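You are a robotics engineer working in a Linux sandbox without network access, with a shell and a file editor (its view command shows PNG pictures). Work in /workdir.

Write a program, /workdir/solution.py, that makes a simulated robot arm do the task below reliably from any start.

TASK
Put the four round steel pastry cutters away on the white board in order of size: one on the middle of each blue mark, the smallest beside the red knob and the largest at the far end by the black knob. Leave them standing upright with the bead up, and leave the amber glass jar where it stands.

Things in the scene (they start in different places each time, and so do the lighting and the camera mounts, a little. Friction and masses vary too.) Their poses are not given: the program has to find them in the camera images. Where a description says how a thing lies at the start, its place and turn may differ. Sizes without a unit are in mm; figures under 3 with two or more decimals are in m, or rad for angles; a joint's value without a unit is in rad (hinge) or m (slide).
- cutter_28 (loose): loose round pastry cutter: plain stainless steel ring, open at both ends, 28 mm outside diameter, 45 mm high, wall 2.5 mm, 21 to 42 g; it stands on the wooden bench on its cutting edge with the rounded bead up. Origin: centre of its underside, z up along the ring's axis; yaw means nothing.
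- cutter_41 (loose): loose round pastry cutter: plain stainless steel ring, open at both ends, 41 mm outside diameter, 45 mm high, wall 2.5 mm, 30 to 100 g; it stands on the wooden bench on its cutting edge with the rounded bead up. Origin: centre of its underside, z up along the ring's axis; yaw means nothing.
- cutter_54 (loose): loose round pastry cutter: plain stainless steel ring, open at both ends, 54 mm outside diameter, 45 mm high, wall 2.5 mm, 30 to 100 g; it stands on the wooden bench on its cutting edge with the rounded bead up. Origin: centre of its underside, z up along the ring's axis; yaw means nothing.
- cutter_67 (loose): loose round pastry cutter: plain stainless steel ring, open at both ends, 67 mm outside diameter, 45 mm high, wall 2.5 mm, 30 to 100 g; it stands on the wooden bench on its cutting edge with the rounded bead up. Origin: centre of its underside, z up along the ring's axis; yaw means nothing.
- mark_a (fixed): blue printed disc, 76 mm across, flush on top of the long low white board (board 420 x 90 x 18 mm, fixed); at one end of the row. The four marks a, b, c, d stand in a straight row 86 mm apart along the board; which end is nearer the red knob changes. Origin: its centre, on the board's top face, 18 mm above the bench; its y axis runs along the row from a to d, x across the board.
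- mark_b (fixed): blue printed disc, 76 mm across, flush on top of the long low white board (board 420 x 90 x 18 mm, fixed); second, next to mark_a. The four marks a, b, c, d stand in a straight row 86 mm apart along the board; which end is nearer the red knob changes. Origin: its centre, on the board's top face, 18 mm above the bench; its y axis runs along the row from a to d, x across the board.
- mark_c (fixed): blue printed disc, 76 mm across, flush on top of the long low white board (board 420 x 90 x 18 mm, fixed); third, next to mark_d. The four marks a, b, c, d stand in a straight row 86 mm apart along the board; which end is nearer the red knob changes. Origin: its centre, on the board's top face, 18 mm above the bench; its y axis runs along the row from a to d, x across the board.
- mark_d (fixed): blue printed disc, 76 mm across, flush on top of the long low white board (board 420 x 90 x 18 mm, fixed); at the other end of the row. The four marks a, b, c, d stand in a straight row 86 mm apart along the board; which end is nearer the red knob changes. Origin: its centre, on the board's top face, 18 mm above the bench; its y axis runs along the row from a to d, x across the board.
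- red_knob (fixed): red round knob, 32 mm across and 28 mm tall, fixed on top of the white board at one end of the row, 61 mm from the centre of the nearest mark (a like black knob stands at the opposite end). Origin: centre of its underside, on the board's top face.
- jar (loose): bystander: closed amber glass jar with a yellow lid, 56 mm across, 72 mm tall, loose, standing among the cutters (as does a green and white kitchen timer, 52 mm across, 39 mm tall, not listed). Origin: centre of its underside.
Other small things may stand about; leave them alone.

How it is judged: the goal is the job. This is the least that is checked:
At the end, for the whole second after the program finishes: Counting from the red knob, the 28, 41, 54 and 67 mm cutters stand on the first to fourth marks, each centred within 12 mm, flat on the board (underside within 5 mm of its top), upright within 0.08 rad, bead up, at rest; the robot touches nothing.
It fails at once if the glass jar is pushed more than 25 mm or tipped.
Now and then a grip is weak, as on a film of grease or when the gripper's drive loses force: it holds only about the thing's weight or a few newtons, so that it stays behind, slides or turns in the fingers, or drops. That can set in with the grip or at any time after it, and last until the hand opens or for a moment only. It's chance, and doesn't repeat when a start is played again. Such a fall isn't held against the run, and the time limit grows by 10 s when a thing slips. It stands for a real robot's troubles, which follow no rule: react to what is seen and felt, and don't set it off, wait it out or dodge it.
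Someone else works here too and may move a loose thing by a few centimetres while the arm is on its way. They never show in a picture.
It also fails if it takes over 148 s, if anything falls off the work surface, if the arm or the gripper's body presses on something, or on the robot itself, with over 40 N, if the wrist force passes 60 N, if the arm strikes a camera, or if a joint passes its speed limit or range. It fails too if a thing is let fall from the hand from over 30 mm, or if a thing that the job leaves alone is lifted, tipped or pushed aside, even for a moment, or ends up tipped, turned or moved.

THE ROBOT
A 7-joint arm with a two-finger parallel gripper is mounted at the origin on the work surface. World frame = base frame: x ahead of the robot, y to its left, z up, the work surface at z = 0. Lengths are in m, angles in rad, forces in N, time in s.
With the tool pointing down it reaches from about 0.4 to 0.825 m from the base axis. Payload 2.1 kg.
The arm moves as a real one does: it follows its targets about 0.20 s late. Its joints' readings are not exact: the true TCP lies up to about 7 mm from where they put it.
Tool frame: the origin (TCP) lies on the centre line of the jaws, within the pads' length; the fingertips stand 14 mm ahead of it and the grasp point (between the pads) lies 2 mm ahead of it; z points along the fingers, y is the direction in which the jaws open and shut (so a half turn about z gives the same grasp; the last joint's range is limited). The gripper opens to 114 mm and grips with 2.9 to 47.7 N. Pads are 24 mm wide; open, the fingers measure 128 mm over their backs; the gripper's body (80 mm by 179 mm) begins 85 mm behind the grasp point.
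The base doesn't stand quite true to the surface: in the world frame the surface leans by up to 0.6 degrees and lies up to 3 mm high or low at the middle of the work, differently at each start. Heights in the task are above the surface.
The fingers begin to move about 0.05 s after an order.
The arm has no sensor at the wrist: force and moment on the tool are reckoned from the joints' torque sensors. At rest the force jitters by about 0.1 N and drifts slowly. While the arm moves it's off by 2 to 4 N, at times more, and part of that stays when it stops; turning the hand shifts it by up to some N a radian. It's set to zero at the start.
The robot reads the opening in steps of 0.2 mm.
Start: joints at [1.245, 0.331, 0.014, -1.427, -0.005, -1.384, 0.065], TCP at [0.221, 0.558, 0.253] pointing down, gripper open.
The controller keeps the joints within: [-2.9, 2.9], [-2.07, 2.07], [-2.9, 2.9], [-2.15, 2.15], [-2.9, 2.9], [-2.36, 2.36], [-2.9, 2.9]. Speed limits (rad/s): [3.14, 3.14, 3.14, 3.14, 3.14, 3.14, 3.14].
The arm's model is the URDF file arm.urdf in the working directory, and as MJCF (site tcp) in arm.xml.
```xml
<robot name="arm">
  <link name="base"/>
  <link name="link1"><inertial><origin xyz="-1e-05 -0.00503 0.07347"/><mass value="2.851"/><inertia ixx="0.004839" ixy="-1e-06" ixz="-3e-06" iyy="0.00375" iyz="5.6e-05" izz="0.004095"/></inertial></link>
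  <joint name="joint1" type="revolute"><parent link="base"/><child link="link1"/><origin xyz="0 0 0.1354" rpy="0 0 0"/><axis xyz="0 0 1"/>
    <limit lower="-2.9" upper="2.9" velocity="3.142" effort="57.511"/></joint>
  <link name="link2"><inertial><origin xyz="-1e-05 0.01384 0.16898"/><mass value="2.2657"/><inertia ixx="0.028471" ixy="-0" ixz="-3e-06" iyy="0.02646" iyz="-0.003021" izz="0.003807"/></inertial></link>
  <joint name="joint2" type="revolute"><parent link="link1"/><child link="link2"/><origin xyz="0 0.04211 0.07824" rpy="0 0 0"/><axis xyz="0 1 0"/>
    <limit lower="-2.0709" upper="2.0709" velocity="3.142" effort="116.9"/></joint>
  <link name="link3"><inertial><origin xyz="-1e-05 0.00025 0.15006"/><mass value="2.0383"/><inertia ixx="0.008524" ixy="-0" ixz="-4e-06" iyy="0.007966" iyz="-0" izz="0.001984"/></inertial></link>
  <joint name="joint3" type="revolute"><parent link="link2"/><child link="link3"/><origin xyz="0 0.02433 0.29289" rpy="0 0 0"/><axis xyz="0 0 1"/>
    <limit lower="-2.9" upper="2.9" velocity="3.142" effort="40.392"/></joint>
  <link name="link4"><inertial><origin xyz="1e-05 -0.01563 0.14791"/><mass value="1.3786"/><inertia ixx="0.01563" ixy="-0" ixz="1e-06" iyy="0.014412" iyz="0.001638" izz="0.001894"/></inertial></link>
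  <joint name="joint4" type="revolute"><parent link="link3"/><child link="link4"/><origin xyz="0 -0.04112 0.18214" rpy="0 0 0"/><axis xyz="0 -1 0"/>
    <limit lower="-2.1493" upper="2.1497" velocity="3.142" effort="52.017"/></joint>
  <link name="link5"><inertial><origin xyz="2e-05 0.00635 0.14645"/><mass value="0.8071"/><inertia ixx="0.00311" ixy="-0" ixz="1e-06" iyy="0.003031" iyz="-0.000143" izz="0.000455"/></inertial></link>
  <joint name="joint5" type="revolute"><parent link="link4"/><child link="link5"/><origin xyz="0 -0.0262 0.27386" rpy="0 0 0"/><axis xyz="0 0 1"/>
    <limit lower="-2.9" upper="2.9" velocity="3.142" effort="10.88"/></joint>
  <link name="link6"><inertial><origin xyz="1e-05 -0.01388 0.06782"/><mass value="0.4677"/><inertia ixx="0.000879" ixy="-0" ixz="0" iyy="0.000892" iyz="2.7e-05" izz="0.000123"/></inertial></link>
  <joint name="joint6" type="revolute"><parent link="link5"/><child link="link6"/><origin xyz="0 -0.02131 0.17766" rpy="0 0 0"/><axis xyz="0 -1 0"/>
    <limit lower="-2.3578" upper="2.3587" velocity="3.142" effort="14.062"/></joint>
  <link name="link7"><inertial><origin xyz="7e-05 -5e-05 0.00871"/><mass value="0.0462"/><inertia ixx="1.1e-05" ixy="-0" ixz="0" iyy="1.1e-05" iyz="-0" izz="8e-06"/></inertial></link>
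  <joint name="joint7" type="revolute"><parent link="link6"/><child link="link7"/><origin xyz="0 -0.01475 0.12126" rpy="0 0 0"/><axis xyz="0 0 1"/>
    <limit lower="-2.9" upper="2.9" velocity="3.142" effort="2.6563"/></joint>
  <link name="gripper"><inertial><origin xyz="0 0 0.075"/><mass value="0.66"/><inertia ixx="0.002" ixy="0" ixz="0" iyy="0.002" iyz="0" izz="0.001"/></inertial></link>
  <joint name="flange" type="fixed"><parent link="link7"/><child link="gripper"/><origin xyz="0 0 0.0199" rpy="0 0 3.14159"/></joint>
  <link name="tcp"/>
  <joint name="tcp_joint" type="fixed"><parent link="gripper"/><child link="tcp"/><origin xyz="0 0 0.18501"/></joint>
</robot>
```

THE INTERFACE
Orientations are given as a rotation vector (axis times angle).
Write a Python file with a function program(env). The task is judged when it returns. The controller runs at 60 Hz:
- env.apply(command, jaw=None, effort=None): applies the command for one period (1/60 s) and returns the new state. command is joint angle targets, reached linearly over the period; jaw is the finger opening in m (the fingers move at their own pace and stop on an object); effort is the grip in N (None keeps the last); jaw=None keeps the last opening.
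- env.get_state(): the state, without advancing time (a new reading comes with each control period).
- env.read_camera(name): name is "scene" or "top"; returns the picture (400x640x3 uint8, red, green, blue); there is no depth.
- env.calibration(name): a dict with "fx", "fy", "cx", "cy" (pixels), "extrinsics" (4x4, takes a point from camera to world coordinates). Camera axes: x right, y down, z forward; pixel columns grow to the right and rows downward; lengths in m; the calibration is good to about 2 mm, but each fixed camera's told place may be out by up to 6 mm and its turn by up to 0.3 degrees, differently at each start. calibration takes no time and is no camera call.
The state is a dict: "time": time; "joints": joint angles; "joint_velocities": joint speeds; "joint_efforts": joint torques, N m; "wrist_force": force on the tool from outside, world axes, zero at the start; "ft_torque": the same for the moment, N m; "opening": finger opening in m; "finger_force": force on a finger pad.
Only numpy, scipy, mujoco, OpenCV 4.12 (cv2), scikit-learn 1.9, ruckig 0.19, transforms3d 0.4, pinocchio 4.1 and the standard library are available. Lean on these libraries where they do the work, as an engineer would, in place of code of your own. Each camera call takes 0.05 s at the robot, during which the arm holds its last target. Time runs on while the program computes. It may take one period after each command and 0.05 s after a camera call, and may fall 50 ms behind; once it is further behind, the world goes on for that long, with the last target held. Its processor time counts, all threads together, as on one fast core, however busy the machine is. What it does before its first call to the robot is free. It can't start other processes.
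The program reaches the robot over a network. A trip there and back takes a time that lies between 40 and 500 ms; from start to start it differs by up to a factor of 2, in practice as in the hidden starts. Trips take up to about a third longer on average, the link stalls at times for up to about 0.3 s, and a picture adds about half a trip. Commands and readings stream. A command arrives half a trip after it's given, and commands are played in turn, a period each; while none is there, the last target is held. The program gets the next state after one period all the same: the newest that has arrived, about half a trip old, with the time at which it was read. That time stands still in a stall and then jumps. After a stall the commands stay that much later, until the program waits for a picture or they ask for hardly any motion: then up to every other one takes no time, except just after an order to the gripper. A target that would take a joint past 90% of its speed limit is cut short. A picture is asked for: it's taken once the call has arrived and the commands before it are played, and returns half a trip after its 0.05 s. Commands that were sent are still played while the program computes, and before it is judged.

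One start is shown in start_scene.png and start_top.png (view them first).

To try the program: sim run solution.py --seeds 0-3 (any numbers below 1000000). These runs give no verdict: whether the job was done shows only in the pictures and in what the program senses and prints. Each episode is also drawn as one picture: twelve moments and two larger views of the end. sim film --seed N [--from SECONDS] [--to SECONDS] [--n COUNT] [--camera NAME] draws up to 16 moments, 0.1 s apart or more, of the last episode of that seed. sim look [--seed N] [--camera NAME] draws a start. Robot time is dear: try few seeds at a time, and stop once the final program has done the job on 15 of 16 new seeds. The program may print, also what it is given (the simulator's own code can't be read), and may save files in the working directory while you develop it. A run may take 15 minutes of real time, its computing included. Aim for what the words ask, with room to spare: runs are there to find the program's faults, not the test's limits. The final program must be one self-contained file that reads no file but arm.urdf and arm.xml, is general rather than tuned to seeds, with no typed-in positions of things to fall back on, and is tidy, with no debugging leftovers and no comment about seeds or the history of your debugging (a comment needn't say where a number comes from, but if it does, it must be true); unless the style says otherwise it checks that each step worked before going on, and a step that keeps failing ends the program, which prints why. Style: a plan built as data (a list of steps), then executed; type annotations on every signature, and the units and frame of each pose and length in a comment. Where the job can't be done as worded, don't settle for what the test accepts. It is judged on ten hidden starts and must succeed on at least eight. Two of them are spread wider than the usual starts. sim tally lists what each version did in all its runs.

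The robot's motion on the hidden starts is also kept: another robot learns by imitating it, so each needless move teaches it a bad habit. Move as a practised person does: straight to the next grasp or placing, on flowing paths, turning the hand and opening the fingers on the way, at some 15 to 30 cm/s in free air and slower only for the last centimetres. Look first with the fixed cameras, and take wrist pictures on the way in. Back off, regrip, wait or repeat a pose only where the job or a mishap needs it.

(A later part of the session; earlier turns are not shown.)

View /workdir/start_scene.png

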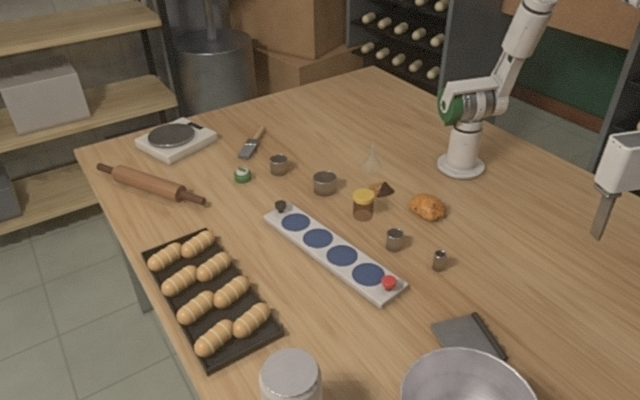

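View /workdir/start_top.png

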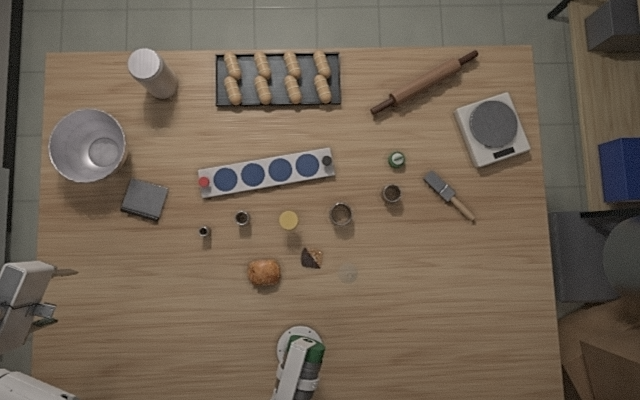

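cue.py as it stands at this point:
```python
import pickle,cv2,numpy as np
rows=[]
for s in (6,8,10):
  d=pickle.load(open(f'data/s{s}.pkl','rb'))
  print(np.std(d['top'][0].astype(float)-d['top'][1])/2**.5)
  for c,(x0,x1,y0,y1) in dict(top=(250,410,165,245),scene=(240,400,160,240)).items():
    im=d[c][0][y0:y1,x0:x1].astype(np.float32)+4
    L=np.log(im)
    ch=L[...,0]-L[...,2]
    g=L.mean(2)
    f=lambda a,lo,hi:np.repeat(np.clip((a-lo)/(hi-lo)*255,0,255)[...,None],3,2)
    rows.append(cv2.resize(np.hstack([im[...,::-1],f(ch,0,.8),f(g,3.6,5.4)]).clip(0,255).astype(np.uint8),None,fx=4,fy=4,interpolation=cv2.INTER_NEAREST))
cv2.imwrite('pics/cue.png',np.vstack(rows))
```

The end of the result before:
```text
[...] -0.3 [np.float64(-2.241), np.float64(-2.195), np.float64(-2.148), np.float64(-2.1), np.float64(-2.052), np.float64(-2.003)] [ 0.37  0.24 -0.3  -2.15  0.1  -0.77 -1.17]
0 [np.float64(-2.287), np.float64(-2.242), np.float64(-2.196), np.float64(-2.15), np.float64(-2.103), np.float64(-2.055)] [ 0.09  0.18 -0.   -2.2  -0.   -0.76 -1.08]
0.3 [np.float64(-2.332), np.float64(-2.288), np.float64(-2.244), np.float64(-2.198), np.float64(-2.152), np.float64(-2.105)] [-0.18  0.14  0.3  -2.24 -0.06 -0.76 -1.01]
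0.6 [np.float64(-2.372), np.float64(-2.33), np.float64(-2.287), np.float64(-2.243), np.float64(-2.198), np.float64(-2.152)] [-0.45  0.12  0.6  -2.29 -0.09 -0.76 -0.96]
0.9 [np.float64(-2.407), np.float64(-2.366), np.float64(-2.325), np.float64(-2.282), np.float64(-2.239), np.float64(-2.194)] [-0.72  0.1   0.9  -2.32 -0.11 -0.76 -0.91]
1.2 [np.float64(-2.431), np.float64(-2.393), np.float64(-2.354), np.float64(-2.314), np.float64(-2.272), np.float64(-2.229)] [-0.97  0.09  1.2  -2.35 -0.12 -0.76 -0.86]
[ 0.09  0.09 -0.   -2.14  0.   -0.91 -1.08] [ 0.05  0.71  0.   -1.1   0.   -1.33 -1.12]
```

```bash
cd /workdir; cat > solution.py <<'E'
"""Put four pastry cutters on the marks of the board, the smallest beside the red knob.

Units are m, rad, s and N; picture coordinates are in pixels. Frames:
  base   the robot's base frame, as its joint readings put it.
  bench  the frame in which the two cameras agree and the bench top is z = 0. It lies within
         millimetres of the base frame; sightings of the hand tie the two together.
  tool   origin at the TCP, z along the fingers, y along the jaws' travel.
Every point and pose is in the bench frame unless its comment names another.
"""
from dataclasses import dataclass, field
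from itertools import permutations
from typing import Any, Callable, NamedTuple, Optional

import cv2
import mujoco
import numpy as np
from scipy.optimize import least_squares
from scipy.spatial.transform import Rotation

Array = np.ndarray
State = dict[str, Any]
Score = Callable[[Array], Array]

# The things; lengths in m, heights above what the thing stands on.
DIAMETERS = (0.028, 0.041, 0.054, 0.067)
CUTTER_HEIGHT = 0.045
BEAD_INSET = 0.001  # from the cutter's outer wall, and from its top, to the middle of the bead
MARK_RADIUS, MARK_PITCH = 0.038, 0.086
BOARD_HALF_LENGTH, BOARD_HALF_WIDTH, BOARD_HEIGHT = 0.210, 0.045, 0.018
KNOB_RADIUS, KNOB_HEIGHT = 0.016, 0.028
KNOB_DISTANCE = 1.5 * MARK_PITCH + 0.061  # from the middle of the board
JAR_RADIUS, JAR_HEIGHT = 0.028, 0.072

# The hand; lengths in m, tool frame. The white shell's sizes are measured from pictures.
FINGERTIP, FINGER_THICKNESS, PAD_HALF_WIDTH = 0.014, 0.007, 0.012
SHELL_HALF, SHELL_CORNER, SHELL_RIM = np.array([0.024, 0.090]), 0.012, 0.0055
SHELL_BACK, SHELL_FRONT = -0.183, -0.101

# Motion; lengths in m, speeds in m/s, forces in N.
PERIOD = 1 / 60  # s
GRIP_HEIGHT = 0.028  # TCP above the cutter's underside
LOOK_HEIGHT = 0.088  # likewise, for the last look before the grasp
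RELEASE_PLAY = 0.008  # between each pad and the cutter after letting go
SIDE_ROOM, HEAD_ROOM = 0.020, 0.022  # kept beside and above things on the way
FREE_SPEED, GRASP_SPEED, LANDING_SPEED, FEEL_SPEED = 0.27, 0.06, 0.025, 0.008
ACCELERATION = 0.9  # m/s^2
GRIP_FORCE, TOUCH_FORCE, BUMP_FORCE = 12.0, 3.0, 14.0

SEEN = 0.38  # least score, out of 1, at which a cutter counts as seen
CENTRED = 0.007  # m; a cutter further than this from its mark is set again
TRIES = 4  # mishaps with one cutter that end the program

# A pose is [x, y, z, yaw, swivel, jaw]: the TCP in m, the heading of the jaws' travel about z
# in rad (the fingers point down), the angle of joint 3 in rad, and the finger opening in m.
Z, YAW, SWIVEL, JAW = 2, 3, 4, 5
POSE_METRIC = np.array([1.0, 1.0, 1.0, 0.18, 0.25, 0.5])  # m of path per unit of each
UP = np.array([0.0, 0.0, 1.0])


class Mishap(Exception):
    """A step did not work; the program looks again and makes a new plan."""


class GiveUp(Exception):
    """The job cannot go on."""


# ---------------------------------------------------------------------------------- geometry

def unit(vectors: Array) -> Array:
    return vectors / np.linalg.norm(vectors, axis=-1, keepdims=True)


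def heading(angle: Any) -> Array:
    """Level unit vectors at the given angles (rad) about z."""
    return np.stack([np.cos(angle), np.sin(angle), np.zeros_like(angle)], axis=-1)


def apart(a: Array, b: Array) -> Array:
    """Level distance (m) between points."""
    return np.linalg.norm(a[..., :2] - b[..., :2], axis=-1)


def path_length(points: Array) -> Array:
    """Length of a polyline up to each of its points, in the points' unit."""
    return np.r_[0.0, np.linalg.norm(np.diff(points, axis=0), axis=1).cumsum()]


def interpolate(at: Array, knots: Array, points: Array) -> Array:
    return np.stack([np.interp(at, knots, column) for column in points.T], axis=1)


def best_near(score: Score, centre: Array, span: float, step: float) -> tuple[Array, float]:
    """The best-scoring point within a square about centre, by a coarse and a fine grid."""
    for half, pitch in ((span, step), (step, step / 5)):
        ticks = np.arange(-half, half + pitch / 2, pitch)
        points = np.tile(centre, (len(ticks) ** 2, 1))
        points[:, :2] += np.stack(np.meshgrid(ticks, ticks), axis=-1).reshape(-1, 2)
        scores = score(points)
        centre = points[scores.argmax()]
    return centre, float(scores.max())


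SPOKES = heading(np.linspace(0, 2 * np.pi, 28, endpoint=False))


# ---------------------------------------------------------------------------------- pictures

@dataclass
class Camera:
    focal: Array  # pixels
    centre: Array  # pixels
    axes: Array  # the camera's axes as columns
    place: Array  # m

    @staticmethod
    def told(calibration: dict[str, Any]) -> "Camera":
        """The camera as calibrated, in the base frame: the first guess at the bench frame."""
        pose = np.asarray(calibration["extrinsics"])
        return Camera(np.array([calibration["fx"], calibration["fy"]]),
                      np.array([calibration["cx"], calibration["cy"]]), pose[:3, :3], pose[:3, 3])

    def project(self, points: Array) -> Array:
        local = ((points - self.place).reshape(-1, 3) @ self.axes).reshape(points.shape)
        return local[..., :2] / local[..., 2:] * self.focal + self.centre

    def cast(self, pixels: Array, height: Any) -> Array:
        """The points at the given height (m) that the pixels show."""
        flat = (pixels - self.centre) / self.focal
        rays = np.concatenate([flat, np.ones_like(flat[..., :1])], axis=-1) @ self.axes.T
        return self.place + rays * (height - self.place[2]) / rays[..., 2:]


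class Picture:
    """A picture as logarithmic brightness, blue-over-red and green-over-blue."""
    BRIGHT, BLUE, YELLOW = 0, 1, 2

    def __init__(self, camera: Camera, image: Array) -> None:
        self.camera = camera
        self.rgb = image.astype(np.float32)
        mix = np.array([[1 / 3, 1 / 3, 1 / 3], [-1, 0, 1], [0, 1, -1]])
        self.tones = cv2.transform(np.log(self.rgb + 8), mix)

    def at(self, points: Array, layers: Optional[Array] = None) -> Array:
        """The tones, or other layers of the picture, where an (n, m, 3) array of points shows."""
        return sample(self.tones if layers is None else layers, self.camera.project(points))

    def across(self, points: Array, tangents: Array, offsets: tuple[float, ...]) -> list[Array]:
        """The tones at the offsets (pixels, outward) from an anticlockwise outline."""
        pixels = self.camera.project(points)
        along = unit(self.camera.project(points + 1e-3 * tangents) - pixels)
        outward = along[..., ::-1] * [-1, 1]
        return [sample(self.tones, pixels + offset * outward) for offset in offsets]

    def unlike_wood(self) -> Array:
        """The tones less those of the bench round about."""
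        small = cv2.resize(self.tones, None, fx=0.25, fy=0.25, interpolation=cv2.INTER_AREA)
        middle = np.median(small, axis=(0, 1))
        coded = np.clip((small - middle) * 150 + 128.5, 0, 255).astype(np.uint8)
        wood = (cv2.medianBlur(coded, 21).astype(np.float32) - 128) / 150 + middle
        return cv2.GaussianBlur(self.tones, (0, 0), 0.8) - cv2.resize(wood, self.tones.shape[1::-1])


def sample(layers: Array, pixels: Array) -> Array:
    return cv2.remap(layers, pixels.astype(np.float32), None, cv2.INTER_LINEAR,
                     borderMode=cv2.BORDER_REPLICATE)


def work_grid(step: float, height: float) -> Array:
    """Points at a height (m), step (m) apart, over the bench ahead of the robot."""
    x, y = np.meshgrid(np.arange(0.15, 0.85, step), np.arange(-0.62, 0.62, step), indexing="ij")
    return np.stack([x, y, np.full_like(x, height)], axis=-1)


def peaks(scores: Array, count: int) -> tuple[Array, Array]:
    """Rows and columns of the highest local maxima."""
    rows, columns = np.nonzero(scores == cv2.dilate(scores, np.ones((9, 9), np.uint8)))
    order = np.argsort(-scores[rows, columns])[:count]
    return rows[order], columns[order]


# ------------------------------------------------------------------------------ finding things

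def mark_score(picture: Picture, centres: Array) -> Array:
    inner, outer = (picture.at(centres[:, None] + SPOKES * (MARK_RADIUS + side), picture.rgb)
                    for side in (-0.003, 0.003))
    return (outer - inner)[..., 0].mean(axis=1)


def is_row(marks: Array) -> bool:
    return len(marks) == 4 and bool(np.all(abs(apart(marks[1:], marks[:-1]) - MARK_PITCH) < 0.007))


def blue_discs(picture: Picture) -> Optional[Array]:
    """Rough centres of the four marks, if they stand out in this picture."""
    blue = cv2.GaussianBlur(picture.tones[..., Picture.BLUE], (0, 0), 1)
    for level in (0.35, 0.25, 0.15, 0.08, 0.02, 0.5):
        outlines, _ = cv2.findContours((blue > level).astype(np.uint8), cv2.RETR_EXTERNAL,
                                       cv2.CHAIN_APPROX_NONE)
        discs = []
        for outline in (o[:, 0] for o in outlines if len(o) > 30):
            edge = picture.camera.cast(outline, BOARD_HEIGHT)[:, :2].astype(np.float32)
            (x, y), radius = cv2.minEnclosingCircle(edge)
            if abs(radius - MARK_RADIUS) < 0.009 and cv2.contourArea(edge) > 2 * radius ** 2:
                discs.append((x, y, BOARD_HEIGHT))
        marks = np.array(sorted(discs, key=lambda disc: disc[1]))
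        if is_row(marks):
            return marks
    return None


def find_marks(pictures: list[Picture]) -> list[Array]:
    """The marks' centres, counted from the red knob, as each picture puts them."""
    rough = next((marks for marks in map(blue_discs, pictures) if marks is not None), None)
    if rough is None:
        raise GiveUp("the four blue marks are not to be seen")
    rows, redness = [], np.zeros(2)
    for picture in pictures:
        row = np.array([best_near(lambda c: mark_score(picture, c), mark, 0.022, 0.002)[0]
                        for mark in rough])
        if not is_row(row):
            raise GiveUp("the cameras disagree about the marks")
        ends = np.outer([-1, 1], KNOB_DISTANCE * unit(row[3] - row[0]))
        knobs = row.mean(axis=0) + ends + KNOB_HEIGHT * UP
        redness -= picture.at(knobs[:, None] + SPOKES * 0.008)[..., Picture.BLUE].mean(axis=1)
        rows.append(row)
    return rows if redness[0] > redness[1] else [row[::-1] for row in rows]


def bead_evidence(inside: Array, bead: Array, outside: Array, on_board: Any) -> Array:
    """The bead is lighter than the bore, and greyer than the wood on both its sides."""
    light = np.tanh((bead[..., Picture.BRIGHT] - inside[..., Picture.BRIGHT]) / 0.25)
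    sides = np.maximum(inside[..., Picture.BLUE], outside[..., Picture.BLUE])
    grey = np.tanh((bead[..., Picture.BLUE] - sides) / 0.08)
    return np.where(on_board, light - 0.25, (light + grey) / 2)


def bead_score(picture: Picture, feet: Array, radius: float) -> Array:
    """How much it looks as if a cutter's bead (outer radius in m) were above each foot."""
    ring = feet[:, None] + SPOKES * (radius - BEAD_INSET) + (CUTTER_HEIGHT - BEAD_INSET) * UP
    tones = picture.across(ring, np.cross(UP, SPOKES), (-1.5, 0.0, 1.6))
    return bead_evidence(*tones, feet[:, 2:] > 0).mean(axis=1)


def wall_score(picture: Picture, feet: Array, radius: float) -> Array:
    """How clear the sides and lower edge of an upright cylinder are in a slanting view."""
    facing = unit((picture.camera.place - feet) * [1, 1, 0])[:, None]
    side = np.cross(UP, facing)
    arc = np.linspace(-1.3, 1.3, 8)[:, None]
    posts = np.outer([0.006, 0.014, 0.022, 0.030], UP)
    outline = np.concatenate([radius * (np.cos(arc) * facing + np.sin(arc) * side),
                              posts + radius * side, posts - radius * side], axis=1)
    rising = np.broadcast_to(UP, (len(feet), 4, 3))
    tangents = np.concatenate([np.cos(arc) * side - np.sin(arc) * facing, rising, -rising], axis=1)
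    inside, outside = picture.across(feet[:, None] + outline, tangents, (-1.0, 1.0))
    darker = np.tanh((outside - inside)[..., Picture.BRIGHT] / 0.2)
    return np.where(feet[:, 2:] > 0, 0.2 + 0.4 * abs(darker), darker).mean(axis=1)


def cutter_score(scene: Picture, feet: Array, radius: float) -> Array:
    """How much the slanting view looks as if a cutter stood on each foot."""
    return (2 * bead_score(scene, feet, radius) + wall_score(scene, feet, radius)) / 3


def bead_candidates(top: Picture, floor: float) -> list[Array]:
    """For each size, the likeliest feet of a cutter that stands at the height floor (m)."""
    step = 0.002
    grid = work_grid(step, floor)
    flat = top.at(grid + (CUTTER_HEIGHT - BEAD_INSET) * UP)

    def shifted(layers: Array, by: Array) -> Array:
        return np.roll(layers, tuple(-np.round(by[:2] / step).astype(int)), axis=(0, 1))

    votes = np.zeros((len(DIAMETERS), *grid.shape[:2]), np.float32)
    for spoke in SPOKES[::2]:
        evidence = bead_evidence(shifted(flat, -0.0045 * spoke), flat,
                                 shifted(flat, 0.0045 * spoke), floor > 0)
        for vote, diameter in zip(votes, DIAMETERS):
            vote += shifted(evidence, (diameter / 2 - BEAD_INSET) * spoke)
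    return [grid[peaks(vote, 8)] for vote in votes]


class Sighting(NamedTuple):
    score: float
    by_top: Array  # m, the cutter's foot as the top camera puts it
    by_scene: Array  # m, and as the scene camera does


def sight_cutter(top: Picture, scene: Picture, foot: Array, radius: float, lag: Array) -> Sighting:
    """Test a candidate in both views; lag (m) is how far the scene camera's points are off."""
    by_top, above = best_near(lambda f: bead_score(top, f, radius), foot, 0.003, 0.0015)
    by_scene, aslant = best_near(lambda f: cutter_score(scene, f, radius), by_top + lag, 0.01, 0.002)
    return Sighting((above + aslant) / 2, by_top, by_scene)


def jar_score(picture: Picture, excess: Array, feet: Array, slanting: bool) -> Array:
    """A yellow disc at the lid's height and, in the slanting view, dark glass under it."""
    lids = feet[:, None] + JAR_HEIGHT * UP
    inner, outer = (picture.at(lids + SPOKES * (JAR_RADIUS + side), excess)
                    for side in (-0.007, 0.007))

    def yellow(tones: Array) -> Array:
        return np.tanh(np.maximum(2 * tones[..., Picture.YELLOW] + tones[..., Picture.BLUE], 0) / 0.2)

    lid = (yellow(inner) - 0.7 * yellow(outer)).mean(axis=1)
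    return (lid + wall_score(picture, feet, JAR_RADIUS - 0.001)) / 2 if slanting else lid


def find_jar(top: Picture, scene: Picture, excess: list[Array]) -> Array:
    """The jar's foot."""
    def score(feet: Array) -> Array:
        return jar_score(top, excess[0], feet, False) + 2 * jar_score(scene, excess[1], feet, True)

    grid = work_grid(0.005, 0.0)
    yellowish = np.minimum(*(picture.at(grid + JAR_HEIGHT * UP, layers)[..., Picture.YELLOW]
                             for picture, layers in zip((top, scene), excess)))
    feet = grid[yellowish >= np.quantile(yellowish, 0.95)]
    return best_near(score, feet[score(feet).argmax()], 0.004, 0.002)[0]


def find_clutter(top: Picture, scene: Picture, excess: list[Array]) -> Array:
    """Posts [x, y, radius, top] (m) that fill the space in which neither view shows wood."""
    step = 0.008
    grid = work_grid(step, 0.0)
    masks = [cv2.morphologyEx((abs(layers[..., 1:]).max(axis=2) > 0.2).astype(np.float32),
                              cv2.MORPH_CLOSE, np.ones((3, 3), np.uint8)) for layers in excess]
    tops, solid = np.zeros(grid.shape[:2]), np.ones(grid.shape[:2], bool)
    for height in np.arange(0.01, 0.125, 0.01):
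        filled = np.minimum(top.at(grid + height * UP, masks[0]),
                            scene.at(grid + height * UP, masks[1])) > 0.5
        solid = filled & (solid | (height < 0.035))
        tops[solid] = height + 0.005
    return np.c_[grid[tops > 0][:, :2], np.full(np.count_nonzero(tops), step / 2), tops[tops > 0]]


def shell_outline(inset: float, depth: float) -> Array:
    """A cross-section of the hand's shell (m, tool frame) at z = depth, drawn in by inset."""
    spokes = heading(np.linspace(0, 2 * np.pi, 24, endpoint=False) + np.pi / 24)
    corners = np.sign(spokes) * np.r_[SHELL_HALF - SHELL_CORNER, 0]
    return corners + (SHELL_CORNER - inset) * spokes + depth * UP


def hand_shift(picture: Picture, tcp: Array, axes: Array) -> tuple[Array, float]:
    """How far (pixels) the hand shows from where it is thought to be, and how clearly."""
    def edge(points: Array) -> tuple[Array, Array]:
        hull = cv2.convexHull(picture.camera.project(tcp + points @ axes.T).astype(np.float32))
        loop = np.r_[hull[:, 0], hull[:1, 0]]
        length = path_length(loop)
        pixels = interpolate(np.linspace(0, length[-1], 80, endpoint=False), length, loop)
        along = unit(np.roll(pixels, -1, axis=0) - np.roll(pixels, 1, axis=0))
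        return pixels, 0.8 * along[:, ::-1] * [1, -1]

    shell, out_of_shell = edge(np.r_[shell_outline(0, SHELL_BACK), shell_outline(0, SHELL_FRONT)])
    plate, out_of_plate = edge(shell_outline(SHELL_RIM, SHELL_BACK))
    white = np.r_[shell - out_of_shell, plate + out_of_plate]
    other = np.r_[shell + out_of_shell, plate - out_of_plate]
    blue = picture.rgb[..., 2].copy()

    def score(shifts: Array) -> Array:
        step = sample(blue, white + shifts[:, None]) - sample(blue, other + shifts[:, None])
        return np.tanh(step / 30).mean(axis=1)

    return best_near(score, np.zeros(2), 9.0, 0.75)


# ----------------------------------------------------------------------------------- the bench

def register(cameras: list[Camera], seen: list[Array]) -> tuple[list[Camera], Array]:
    """Make the cameras agree on points of known height, with the least change to each.

    Returns the cameras in the bench frame, and that frame's pose in the base frame as
    [shift in m, rotation vector in rad].
    """
    pixels = [camera.project(points) for camera, points in zip(cameras, seen)]
    heights = seen[0][:, 2:]
    mount = [0.0035] * 3 + [0.003] * 3
    spread = np.array([mount, mount, [0, 0, 0.003, 0.005, 0.005, 0]])

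    def adjusted(x: Array) -> tuple[list[Camera], Array]:
        *changes, bench = x.reshape(3, 6) * spread
        bench[:3] -= np.cross(bench[3:], seen[0].mean(axis=0))
        back = Rotation.from_rotvec(-bench[3:]).as_matrix()
        return [Camera(c.focal, c.centre, back @ Rotation.from_rotvec(d[3:]).as_matrix() @ c.axes,
                       back @ (c.place + d[:3] - bench[:3])) for c, d in zip(cameras, changes)], bench

    def misfit(x: Array) -> Array:
        first, second = (c.cast(p, heights) for c, p in zip(adjusted(x)[0], pixels))
        return np.r_[(first - second)[:, :2].ravel() / 0.001, x]

    return adjusted(least_squares(misfit, np.zeros(18), loss="huber", f_scale=2, max_nfev=8).x)


@dataclass
class Bench:
    """What is known of the things; a foot is the centre of a thing's underside (m)."""
    marks: Array  # centres, counted from the red knob
    cutters: Array  # feet, smallest first
    jar: Array = field(default_factory=lambda: np.zeros(3))  # foot
    clutter: Array = field(default_factory=lambda: np.zeros((0, 4)))  # posts

    def on_board(self, across: Any, along: Any) -> Array:
        """Points of the board's top, given in m from its middle."""
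        row = unit(self.marks[3] - self.marks[0])
        return self.marks.mean(axis=0) + np.outer(across, np.cross(row, UP)) + np.outer(along, row)

    def off_board(self, points: Array) -> Array:
        """Level distance (m) of points from the board's edge, negative within it."""
        row = unit(self.marks[3] - self.marks[0])
        local = abs((points - self.marks.mean(axis=0)) @ np.c_[np.cross(row, UP), row])
        beyond = local - [BOARD_HALF_WIDTH, BOARD_HALF_LENGTH]
        return np.linalg.norm(np.maximum(beyond, 0), axis=-1) + np.minimum(beyond.max(axis=-1), 0)

    def has_room(self, index: int, feet: Array) -> Array:
        """Whether the cutter could stand on each foot."""
        radius, slack = DIAMETERS[index] / 2, 0.004
        edge = self.off_board(feet)
        free = np.where(feet[:, 2] > 0, edge < 0, edge > radius - slack)
        for other, foot in enumerate(self.cutters):
            if other != index:
                free &= apart(feet, foot) > radius + DIAMETERS[other] / 2 - slack
        return free

    def is_done(self, index: int) -> bool:
        return bool(np.linalg.norm(self.cutters[index] - self.marks[index]) < CENTRED)

    def posts(self, without: Optional[int] = None) -> Array:
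        """Everything in the hand's way, as upright cylinders [x, y, radius, top] (m)."""
        def cylinders(centres: Array, radius: float, top: float) -> Array:
            return np.c_[centres[:, :2], np.tile([radius, top], (len(centres), 1))]

        edge = 0.01
        across, along = np.meshgrid(np.linspace(-1, 1, 5) * (BOARD_HALF_WIDTH - edge),
                                    np.linspace(-1, 1, 35) * (BOARD_HALF_LENGTH - edge))
        knobs = self.on_board([0, 0], [-KNOB_DISTANCE, KNOB_DISTANCE])
        return np.vstack([
            cylinders(self.on_board(across, along), edge, BOARD_HEIGHT),
            cylinders(knobs, KNOB_RADIUS, BOARD_HEIGHT + KNOB_HEIGHT),
            cylinders(self.jar[None], JAR_RADIUS, JAR_HEIGHT),
            *(cylinders(foot[None], DIAMETERS[i] / 2, foot[Z] + CUTTER_HEIGHT)
              for i, foot in enumerate(self.cutters) if i != without),
            self.clutter])

    def note_bystanders(self, top: Picture, scene: Picture) -> None:
        """Find the jar, and whatever else is neither it nor the board nor a cutter."""
        excess = [top.unlike_wood(), scene.unlike_wood()]
        self.jar = find_jar(top, scene, excess)
        posts = find_clutter(top, scene, excess)
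        fringe = 0.01
        other = (self.off_board(posts[:, :3]) > fringe) & (apart(posts, self.jar) > JAR_RADIUS + fringe)
        for foot, diameter in zip(self.cutters, DIAMETERS):
            other &= apart(posts, foot) > diameter / 2 + fringe
        self.clutter = posts[other]

    def look_for(self, scene: Picture, index: int, near: Array, span: float) -> tuple[Array, float]:
        """The cutter's likeliest foot within span (m) of near, at that height, and its score."""
        def score(feet: Array) -> Array:
            return cutter_score(scene, feet, DIAMETERS[index] / 2) * self.has_room(index, feet)

        return best_near(score, near, span, 0.002)


def survey(top: Picture, scene: Picture) -> tuple[Bench, Array]:
    """Find everything, and move both pictures' cameras into the bench frame.

    Also returns that frame's pose in the base frame, as register does.
    """
    marks = find_marks([top, scene])
    lag = (marks[1] - marks[0]).mean(axis=0)
    sightings = []
    for diameter, feet in zip(DIAMETERS, bead_candidates(top, 0.0)):
        best = max((sight_cutter(top, scene, foot, diameter / 2, lag) for foot in feet),
                   key=lambda sighting: sighting.score)
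        if best.score < SEEN:
            raise GiveUp(f"the {diameter * 1000:.0f} mm cutter is not to be seen")
        sightings.append(best)
    seen = [np.r_[marks[0], [s.by_top for s in sightings]],
            np.r_[marks[1], [s.by_scene for s in sightings]]]
    rise = np.outer([0] * 4 + [CUTTER_HEIGHT - BEAD_INSET] * 4, UP)
    cameras, frame = register([top.camera, scene.camera], [points + rise for points in seen])
    agreed = seen[0].copy()
    agreed[:, :2] = np.mean([new.cast(old.camera.project(points + rise), (points + rise)[:, 2:])
                             for new, old, points in zip(cameras, (top, scene), seen)], axis=0)[:, :2]
    top.camera, scene.camera = cameras
    bench = Bench(agreed[:4], agreed[4:])
    bench.note_bystanders(top, scene)
    return bench, frame


# -------------------------------------------------------------------------------------- paths

def finger_gaps(poses: Array, posts: Array) -> Array:
    """Level distance (m) from the nearer finger, at each pose, to each post."""
    offsets = posts[None, :, :2] - poses[:, None, :2]
    cos, sin = np.cos(poses[:, YAW, None]), np.sin(poses[:, YAW, None])
    along = abs(offsets[..., 0] * cos + offsets[..., 1] * sin)
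    across = abs(offsets[..., 1] * cos - offsets[..., 0] * sin) - PAD_HALF_WIDTH
    along = abs(along - (poses[:, JAW, None] + FINGER_THICKNESS) / 2) - FINGER_THICKNESS / 2
    return np.hypot(np.maximum(along, 0), np.maximum(across, 0)) - posts[:, 2]


def hand_pose(foot: Array, diameter: float, plays: tuple[float, ...], liked_yaw: float,
              swivel: float, posts: Array) -> Array:
    """The pose round a cutter that leaves the fingers room, turned least from liked_yaw (rad).

    plays are the gaps (m) between pad and cutter to choose from.
    """
    poses = np.array([[*(foot + GRIP_HEIGHT * UP), liked_yaw + turn, swivel, diameter + 2 * play]
                      for turn in np.linspace(-np.pi / 2, np.pi / 2, 37) for play in plays])
    tall = posts[(posts[:, 3] > foot[Z] + 0.005) & (apart(posts, foot) < 0.15)]
    outside = finger_gaps(poses, tall).min(axis=1, initial=0.016)
    inside = (poses[:, JAW] - diameter) / 2
    merit = np.minimum(outside, inside) + 0.5 * outside - 0.004 * abs(poses[:, YAW] - liked_yaw)
    return poses[merit.argmax()]


def route(start: Array, goal: Array, posts: Array, held_radius: float = 0.0) -> Array:
    """Poses along an arch from start to goal that clears the posts, with or without a cutter."""
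    share = (1 - np.cos(np.linspace(0, np.pi, 120))) / 2
    poses = start + np.outer(share, goal - start)
    poses[:, YAW:] = start[YAW:] + np.outer(share ** 2 * (3 - 2 * share), (goal - start)[YAW:])
    length = max(float(apart(start, goal)), 1e-6)

    posts = posts[apart(posts, (start + goal) / 2) < length / 2 + 0.12]
    gaps, hang = finger_gaps(poses, posts), FINGERTIP
    if held_radius:
        gaps = np.minimum(gaps, apart(poses[:, None], posts) - posts[:, 2] - held_radius)
        hang = GRIP_HEIGHT
    # A post that is close at either end is in the way only where the hand comes closer still.
    room = np.clip(np.minimum(gaps[0], gaps[-1]) - 0.002, 0.003, SIDE_ROOM)
    needed = np.where(gaps < room, posts[:, 3], 0.0).max(axis=1, initial=0.0) + hang + HEAD_ROOM

    crest = max(needed.max() + 0.005, start[Z], goal[Z] + min(0.025, length / 4))
    ends = np.array([start[Z], goal[Z]])
    climbs = crest - ends + 1e-6
    runs = np.minimum(length * climbs / climbs.sum(), 3 * climbs)
    heights = []
    for end, run, gone in zip(ends, runs, (share * length, (1 - share) * length)):
        bend = np.sqrt(1 - (1 - np.minimum(gone / run, 1)) ** 2)  # a quarter ellipse
        knee = max(end, ((needed - crest * bend) / np.maximum(1 - bend, 1e-9)).max())
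        heights.append(knee + (crest - knee) * bend)
    poses[:, Z] = np.minimum(*heights)
    return np.vstack([start, poses, goal])


def timed(path: Array, end_speed: float) -> Array:
    """One pose per period along the path, slowing to end_speed (m/s) for the last centimetres."""
    length = path_length(path * POSE_METRIC)
    if length[-1] < 1e-4:
        return path[-1:]
    along, step = np.linspace(0, length[-1], int(length[-1] / 0.002) + 4, retstep=True)
    points = interpolate(along, length, path)
    bend = np.linalg.norm(np.gradient(np.gradient(points[:, :3], axis=0), axis=0), axis=1) / step ** 2
    speed = np.clip(np.sqrt(ACCELERATION / (bend + 1e-9)), 0.1, FREE_SPEED)
    speed = np.minimum(speed, end_speed + 3.5 * (length[-1] - along))
    speed[[0, -1]] = 0.0
    reachable = speed ** 2 + 2 * ACCELERATION * abs(along[:, None] - along)
    speed = np.sqrt(reachable.min(axis=1))
    times = np.r_[0.0, np.cumsum(2 * step / (speed[1:] + speed[:-1]))]
    window = np.hanning(11) / np.hanning(11).sum()
    lead = (len(window) - 3) * PERIOD
    poses = interpolate(np.arange(-lead, times[-1] + lead + 2 * PERIOD, PERIOD), times, points)
    return np.stack([np.convolve(column, window, "valid") for column in poses.T], axis=1)


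# ------------------------------------------------------------------------------------ the arm

class Arm:
    def __init__(self, env: Any) -> None:
        self.model = mujoco.MjModel.from_xml_path("arm.xml")
        self.data = mujoco.MjData(self.model)
        self.env = env
        self.state: State = env.get_state()
        self.joints = np.array(self.state["joints"])  # rad, as last commanded
        self.frame = np.zeros(6)  # bench frame in the base frame: [shift in m, rotation vector]
        self.doubt = np.diag([0.007] * 3 + [0.005] * 3) ** 2  # covariance of frame
        self.held = 0.0  # m, diameter of the cutter in the hand
        jaws = self.kinematics(self.joints)[1][:, 1]
        self.pose = np.r_[self.locate(self.joints)[0], np.arctan2(jaws[1], jaws[0]),
                          self.joints[2], self.state["opening"]]  # as last commanded

    def kinematics(self, joints: Array) -> tuple[Array, Array]:
        """The TCP (m) and the tool's axes in the base frame."""
        self.data.qpos[:] = joints
        mujoco.mj_kinematics(self.model, self.data)
        mujoco.mj_comPos(self.model, self.data)
        site = self.data.site("tcp")
        return site.xpos.copy(), site.xmat.reshape(3, 3).copy()

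    def locate(self, joints: Array) -> tuple[Array, Array]:
        """The TCP (m) and the tool's axes in the bench frame."""
        tcp, axes = self.kinematics(joints)
        back = Rotation.from_rotvec(-self.frame[3:]).as_matrix()
        return back @ (tcp - self.frame[:3]), back @ axes

    def tcp(self) -> Array:
        """The TCP (m) by the newest reading."""
        return self.locate(self.state["joints"])[0]

    def set_frame(self, frame: Array) -> None:
        self.frame = frame
        self.pose = np.r_[self.locate(self.joints)[0], self.pose[3:]]

    def sight(self, picture: Picture) -> bool:
        """Correct the bench frame by where the resting hand shows (a Kalman update)."""
        tcp, axes = self.locate(self.state["joints"])
        shift, clarity = hand_shift(picture, tcp, axes)
        shell = tcp + SHELL_BACK * axes[:, 2]
        motions = -np.r_[np.eye(3), np.cross(np.eye(3), shell)]
        slope = (picture.camera.project(shell + 1e-4 * motions) - picture.camera.project(shell)).T / 1e-4
        doubt = self.doubt + np.diag([0.0007] * 3 + [0] * 3) ** 2
        weight = np.linalg.inv(slope @ doubt @ slope.T + 0.4 ** 2 * np.eye(2))
        if clarity < 0.2 or shift @ weight @ shift > 14:
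            return False
        gain = doubt @ slope.T @ weight
        self.doubt = doubt - gain @ slope @ doubt
        self.set_frame(self.frame + gain @ shift)
        return True

    def solve(self, pose: Array, joints: Array, rounds: int) -> Array:
        """Joint angles (rad) for the pose, by Newton's method from the given ones."""
        target = Rotation.from_rotvec(self.frame[3:]).apply(pose[:3]) + self.frame[:3]
        wanted = np.c_[heading(pose[YAW] + np.pi / 2), heading(pose[YAW]), -UP]
        jacobian = np.zeros((7, 7))
        jacobian[6, 2] = 1.0
        for _ in range(rounds):
            tcp, axes = self.kinematics(joints)
            mujoco.mj_jacSite(self.model, self.data, jacobian[:3], jacobian[3:6],
                              self.model.site("tcp").id)
            error = np.r_[target - tcp, Rotation.from_matrix(wanted @ axes.T).as_rotvec(),
                          pose[SWIVEL] - joints[2]]
            joints = joints + np.linalg.solve(jacobian.T @ jacobian + 1e-6 * np.eye(7),
                                              jacobian.T @ error)
        return joints

    def command(self, pose: Array) -> None:
        """Aim at the pose for one period."""
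        joints = self.solve(pose, self.joints, 2)
        if np.any(abs(joints) > self.model.jnt_range[:, 1] - 0.01) or abs(joints - self.joints).max() > 0.1:
            raise GiveUp(f"the arm cannot reach {pose[:3].round(3)}")
        self.joints, self.pose = joints, pose.copy()
        jaw = self.held - 0.015 if self.held else pose[JAW]
        self.state = self.env.apply(joints, jaw=float(jaw), effort=GRIP_FORCE)

    def wait(self, seconds: float, until: Callable[[State], bool] = lambda state: False) -> bool:
        """Hold the pose until the condition is met, for the given time at most."""
        for _ in range(round(seconds / PERIOD)):
            self.command(self.pose)
            if until(self.state):
                return True
        return False

    def has_lost(self) -> bool:
        return self.state["opening"] < self.held - 0.004

    def follow(self, path: Array, end_speed: float, lands: bool = False) -> None:
        """Move along the path. If it lands, contact near its end completes the move."""
        free = np.array(self.state["wrist_force"])
        for pose in timed(path, end_speed):
            stride = pose - self.pose
            self.command(pose)
            if self.has_lost():
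                for share in np.linspace(1, 0, 10):
                    self.command(self.pose + share * stride * [1, 1, stride[Z] > 0, 1, 1, 0])
                raise Mishap("it slipped from the fingers")
            force = self.state["wrist_force"] - free
            if lands and force[Z] > 2 * TOUCH_FORCE and apart(self.tcp(), path[-1]) < 0.005:
                return
            if np.linalg.norm(force) > BUMP_FORCE:
                self.ease_off()
                raise Mishap("the hand met something")

    def ease_off(self) -> None:
        """Stop pressing: bring the target back to the height at which the hand is."""
        rise = max(self.tcp()[Z] - 0.0005 - self.pose[Z], 0.0)
        for _ in range(6):
            self.command(self.pose + rise / 6 * np.eye(len(self.pose))[Z])


# ------------------------------------------------------------------------------------ the job

class Step(NamedTuple):
    action: str  # the name of a method of Job
    cutter: int  # index into DIAMETERS


def make_plan(bench: Bench, hand: Array) -> list[Step]:
    """The steps still to do, in the order that is shortest from the hand's place (m)."""
    def empty_travel(order: tuple[int, ...]) -> float:
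        origins = [hand, *bench.marks[list(order)]]
        return sum(float(apart(origin, bench.cutters[i])) for origin, i in zip(origins, order))

    order = min(permutations(i for i in range(len(DIAMETERS)) if not bench.is_done(i)),
                key=empty_travel)
    plan = [Step(action, i) for i in order
            for action in ("approach", "look", "grasp", "set_down", "release")]
    return plan + [Step(action, i) for i in order[-1:] for action in ("withdraw", "inspect")]


class Job:
    def __init__(self, env: Any) -> None:
        self.env = env
        self.arm = Arm(env)
        self.cameras = {name: Camera.told(env.calibration(name)) for name in ("top", "scene")}
        top, scene = self.picture("top"), self.picture("scene")
        self.bench, frame = survey(top, scene)
        self.cameras = {"top": top.camera, "scene": scene.camera}
        self.arm.set_frame(frame)
        self.aside = self.arm.pose.copy()  # a pose at which the arm hides nothing
        self.hand_seen_from_top = False

    def picture(self, name: str) -> Picture:
        image = self.env.read_camera(name)
        self.arm.state = self.env.get_state()
        return Picture(self.cameras[name], image)

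    def grasp_pose(self, index: int) -> Array:
        """By choice the jaws lie across the scene camera's view, so that it sees between them."""
        foot = self.bench.cutters[index]
        view = self.cameras["scene"].place - foot
        # Swinging the elbow out lets the hand come nearer the base, by about 66 mm a radian.
        nearest = np.linalg.norm(self.bench.cutters[:, :2], axis=1).min()
        swivel = self.arm.pose[SWIVEL]
        if swivel > (nearest - 0.435) / 0.066 or self.arm.pose[Z] > 0.2:
            swivel = float(np.clip((nearest - 0.465) / 0.066, -1.3, 0.0))
        return hand_pose(foot, DIAMETERS[index], (0.016, 0.013, 0.010, 0.007),
                         float(np.arctan2(-view[0], view[1])), swivel, self.bench.posts(index))

    def approach(self, index: int) -> None:
        goal = self.grasp_pose(index)
        goal[Z] += LOOK_HEIGHT - GRIP_HEIGHT
        self.arm.follow(route(self.arm.pose, goal, self.bench.posts()), FREE_SPEED)

    def look(self, index: int) -> None:
        """From just above the cutter, see where the hand truly is and whether anything has moved."""
        top = None
        self.arm.wait(0.2)  # the arm is still catching up with its target
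        if not self.hand_seen_from_top:
            top = self.picture("top")
        scene = self.picture("scene")
        self.arm.sight(scene)
        if top is not None:
            self.hand_seen_from_top = self.arm.sight(top)
        if not self.track(scene, index):
            raise Mishap("it is no longer where it stood")

    def track(self, scene: Picture, index: int) -> bool:
        """Find the cutter again at or near its known place."""
        known = self.bench.cutters[index]
        foot, score = self.bench.look_for(scene, index, known, 0.008)
        if score < SEEN + 0.12:
            foot, score = self.bench.look_for(scene, index, known, 0.06)
        if score < (SEEN - 0.15 if apart(foot, known) < 0.003 else SEEN):
            return False
        self.bench.cutters[index] = foot
        return True

    def grasp(self, index: int) -> None:
        arm, diameter = self.arm, DIAMETERS[index]
        arm.follow(route(arm.pose, self.grasp_pose(index), self.bench.posts()), GRASP_SPEED)
        arm.held = diameter
        closed = arm.wait(1.5, lambda state: arm.has_lost() or (
            state["finger_force"] > GRIP_FORCE / 2 and state["opening"] < diameter + 0.002))
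        if not closed or arm.has_lost():
            raise Mishap(f"no firm grip ({arm.state['opening'] * 1000:.1f} mm, "
                         f"{arm.state['finger_force']:.1f} N)")

    def set_down(self, index: int) -> None:
        """Carry the cutter to its mark and lower it until the board is felt."""
        arm, mark, posts = self.arm, self.bench.marks[index], self.bench.posts(index)
        goal = hand_pose(mark, DIAMETERS[index], (RELEASE_PLAY,), arm.pose[YAW], arm.pose[SWIVEL], posts)
        goal[JAW] = arm.pose[JAW] = DIAMETERS[index]
        free = arm.state["wrist_force"][Z]
        arm.follow(route(arm.pose, goal, posts, DIAMETERS[index] / 2), LANDING_SPEED, lands=True)
        heights = [np.inf] * 4
        while arm.state["wrist_force"][Z] < free + TOUCH_FORCE or heights[-4] - heights[-1] > 0.0003:
            if arm.has_lost() or arm.pose[Z] < goal[Z] - 0.014:
                raise Mishap("the board was not felt under it")
            arm.command(arm.pose - FEEL_SPEED * PERIOD * np.eye(len(goal))[Z])
            heights.append(arm.tcp()[Z])
        arm.ease_off()
        self.bench.cutters[index] = mark

    def release(self, index: int) -> None:
        arm, diameter = self.arm, DIAMETERS[index]
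        arm.held, arm.pose[JAW] = 0.0, diameter + 2 * RELEASE_PLAY
        if not arm.wait(1.5, lambda state: state["opening"] > diameter + 0.0015):
            raise Mishap("the fingers did not open")

    def withdraw(self, index: int) -> None:
        """Rise until the fingers are well clear of a cutter on the board."""
        goal = self.arm.pose.copy()
        goal[Z] = max(goal[Z], BOARD_HEIGHT + LOOK_HEIGHT + HEAD_ROOM)
        self.arm.follow(np.array([self.arm.pose, goal]), FREE_SPEED)

    def inspect(self, index: int) -> None:
        scene = self.picture("scene")
        if not all(self.track(scene, i) for i in range(len(DIAMETERS))):
            raise Mishap("not every cutter is seen on the board")

    def recover(self, index: int) -> None:
        raise GiveUp("no recovery")

    def run(self) -> None:
        mishaps = [0] * len(DIAMETERS)
        while plan := make_plan(self.bench, self.arm.pose[:3]):
            for step in plan:
                try:
                    getattr(self, step.action)(step.cutter)
                except Mishap as mishap:
                    report = f"{step.action}, {DIAMETERS[step.cutter] * 1000:.0f} mm cutter: {mishap}"
                    mishaps[step.cutter] += 1
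                    if mishaps[step.cutter] >= TRIES:
                        raise GiveUp(f"{report} (mishap {TRIES} with it)") from mishap
                    print(f"{self.arm.state['time']:.1f} s: {report}")
                    self.recover(step.cutter)
                    break
        errors = apart(self.bench.cutters, self.bench.marks) * 1000
        print(f"Done: the cutters are seen {errors.round(1)} mm from the middles of their marks.")


def program(env: Any) -> None:
    cv2.setNumThreads(1)
    try:
        Job(env).run()
    except GiveUp as reason:
        print(f"Stopped: {reason}")
E
cat > t1.py <<'E'
from solution import *
import pickle,time,sys
cv2.setNumThreads(1)
np.set_printoptions(suppress=True,linewidth=200,precision=3)
ims=[]
for s in range(12):
    d=pickle.load(open(f'data/s{s}.pkl','rb'))
    t=time.process_time()
    top,sc=[Picture(Camera.told(d['cal_'+c]),d[c][0]) for c in('top','scene')]
    b,fr=survey(top,sc); t=time.process_time()-t
    ex=[top.unlike_wood(),sc.unlike_wood()]
    t1=time.process_time();L=[b.look_for(sc,i,b.cutters[i],.06) for i in range(4)];t1=time.process_time()-t1
    print(s,round(t,2),round(t1/4,3),fr*1e3,len(b.clutter),'jar',jar_score(top,ex[0],b.jar[None],0),jar_score(sc,ex[1],b.jar[None],1),[(round(float(apart(f,c))*1e3,1),round(k,2)) for (f,k),c in zip(L,b.cutters)])
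    im=cv2.resize(d['top'][0][...,::-1],None,fx=1.5,fy=1.5)
    for x,y,r,h in b.posts()[175:]:
        u=(top.camera.project(np.array([x,y,h if r>.01 else .01]))+.5)*1.5
        cv2.circle(im,(int(u[0]),int(u[1])),int(r*500) if r>.01 else 1,(0,255,0) if h<.03 else (0,255,255) if h<.06 else (0,0,255),1)
    ims.append(im[150:480,170:790])
cv2.imwrite('pics/t1.png',np.vstack([np.hstack(ims[i:i+3]) for i in range(0,12,3)]))
E
OMP_NUM_THREADS=1 python3 t1.py
```

View /workdir/pics/t1.png

```text
0 0.5 0.065 [-0.065  0.164  2.135  5.296  2.096  0.   ] 561 jar [0.635] [0.744] [(0.6, 0.58), (0.0, 0.52), (0.4, 0.48), (0.4, 0.5)]
1 0.48 0.054 [-0.229 -0.012  3.551 -0.392  7.374  0.   ] 752 jar [0.634] [0.809] [(0.9, 0.76), (0.0, 0.75), (0.4, 0.78), (0.0, 0.65)]
2 0.46 0.046 [-0.05   0.209  1.71   6.749  1.615  0.   ] 680 jar [0.169] [0.775] [(0.4, 0.68), (0.4, 0.56), (0.4, 0.57), (0.4, 0.49)]
3 0.45 0.053 [-0.022  0.008 -0.205  0.259  0.703  0.   ] 717 jar [0.473] [0.765] [(0.4, 0.66), (0.6, 0.62), (0.4, 0.51), (0.4, 0.49)]
4 0.47 0.061 [-0.195 -0.001  3.938 -0.042  6.291  0.   ] 652 jar [0.562] [0.728] [(0.4, 0.66), (0.4, 0.72), (0.6, 0.7), (0.4, 0.66)]
5 0.48 0.054 [-0.192  0.225  4.41   7.256  6.184  0.   ] 701 jar [0.565] [0.737] [(0.4, 0.69), (0.6, 0.57), (0.6, 0.55), (0.8, 0.5)]
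6 0.42 0.05 [-0.155  0.085  3.32   2.747  4.985  0.   ] 565 jar [0.516] [0.733] [(0.4, 0.74), (0.6, 0.76), (0.4, 0.68), (0.0, 0.65)]
7 0.47 0.056 [-0.114  0.159  3.544  5.134  3.677  0.   ] 588 jar [0.561] [0.789] [(0.4, 0.65), (0.0, 0.63), (0.4, 0.55), (0.9, 0.57)]
8 0.47 0.051 [-0.067 -0.073  0.851 -2.349  2.159  0.   ] 475 jar [0.652] [0.458] [(0.0, 0.79), (0.9, 0.79), (0.0, 0.72), (0.6, 0.71)]
9 0.45 0.053 [-0.195 -0.026  3.942 -0.853  6.283  0.   ] 729 jar [0.537] [0.81] [(0.4, 0.35), (0.0, 0.56), (0.4, 0.57), (0.0, 0.54)]
10 0.43 0.055 [-0.264  0.134  4.668  4.326  8.506  0.   ] 610 jar [0.612] [0.797] [(1.1, 0.69), (0.0, 0.75), (0.4, 0.61), (2.0, 0.57)]
11 0.46 0.046 [-0.013 -0.135 -0.4   -4.348  0.421  0.   ] 732 jar [0.568] [0.637] [(0.4, 0.81), (0.4, 0.66), (0.4, 0.73), (0.4, 0.73)]
```

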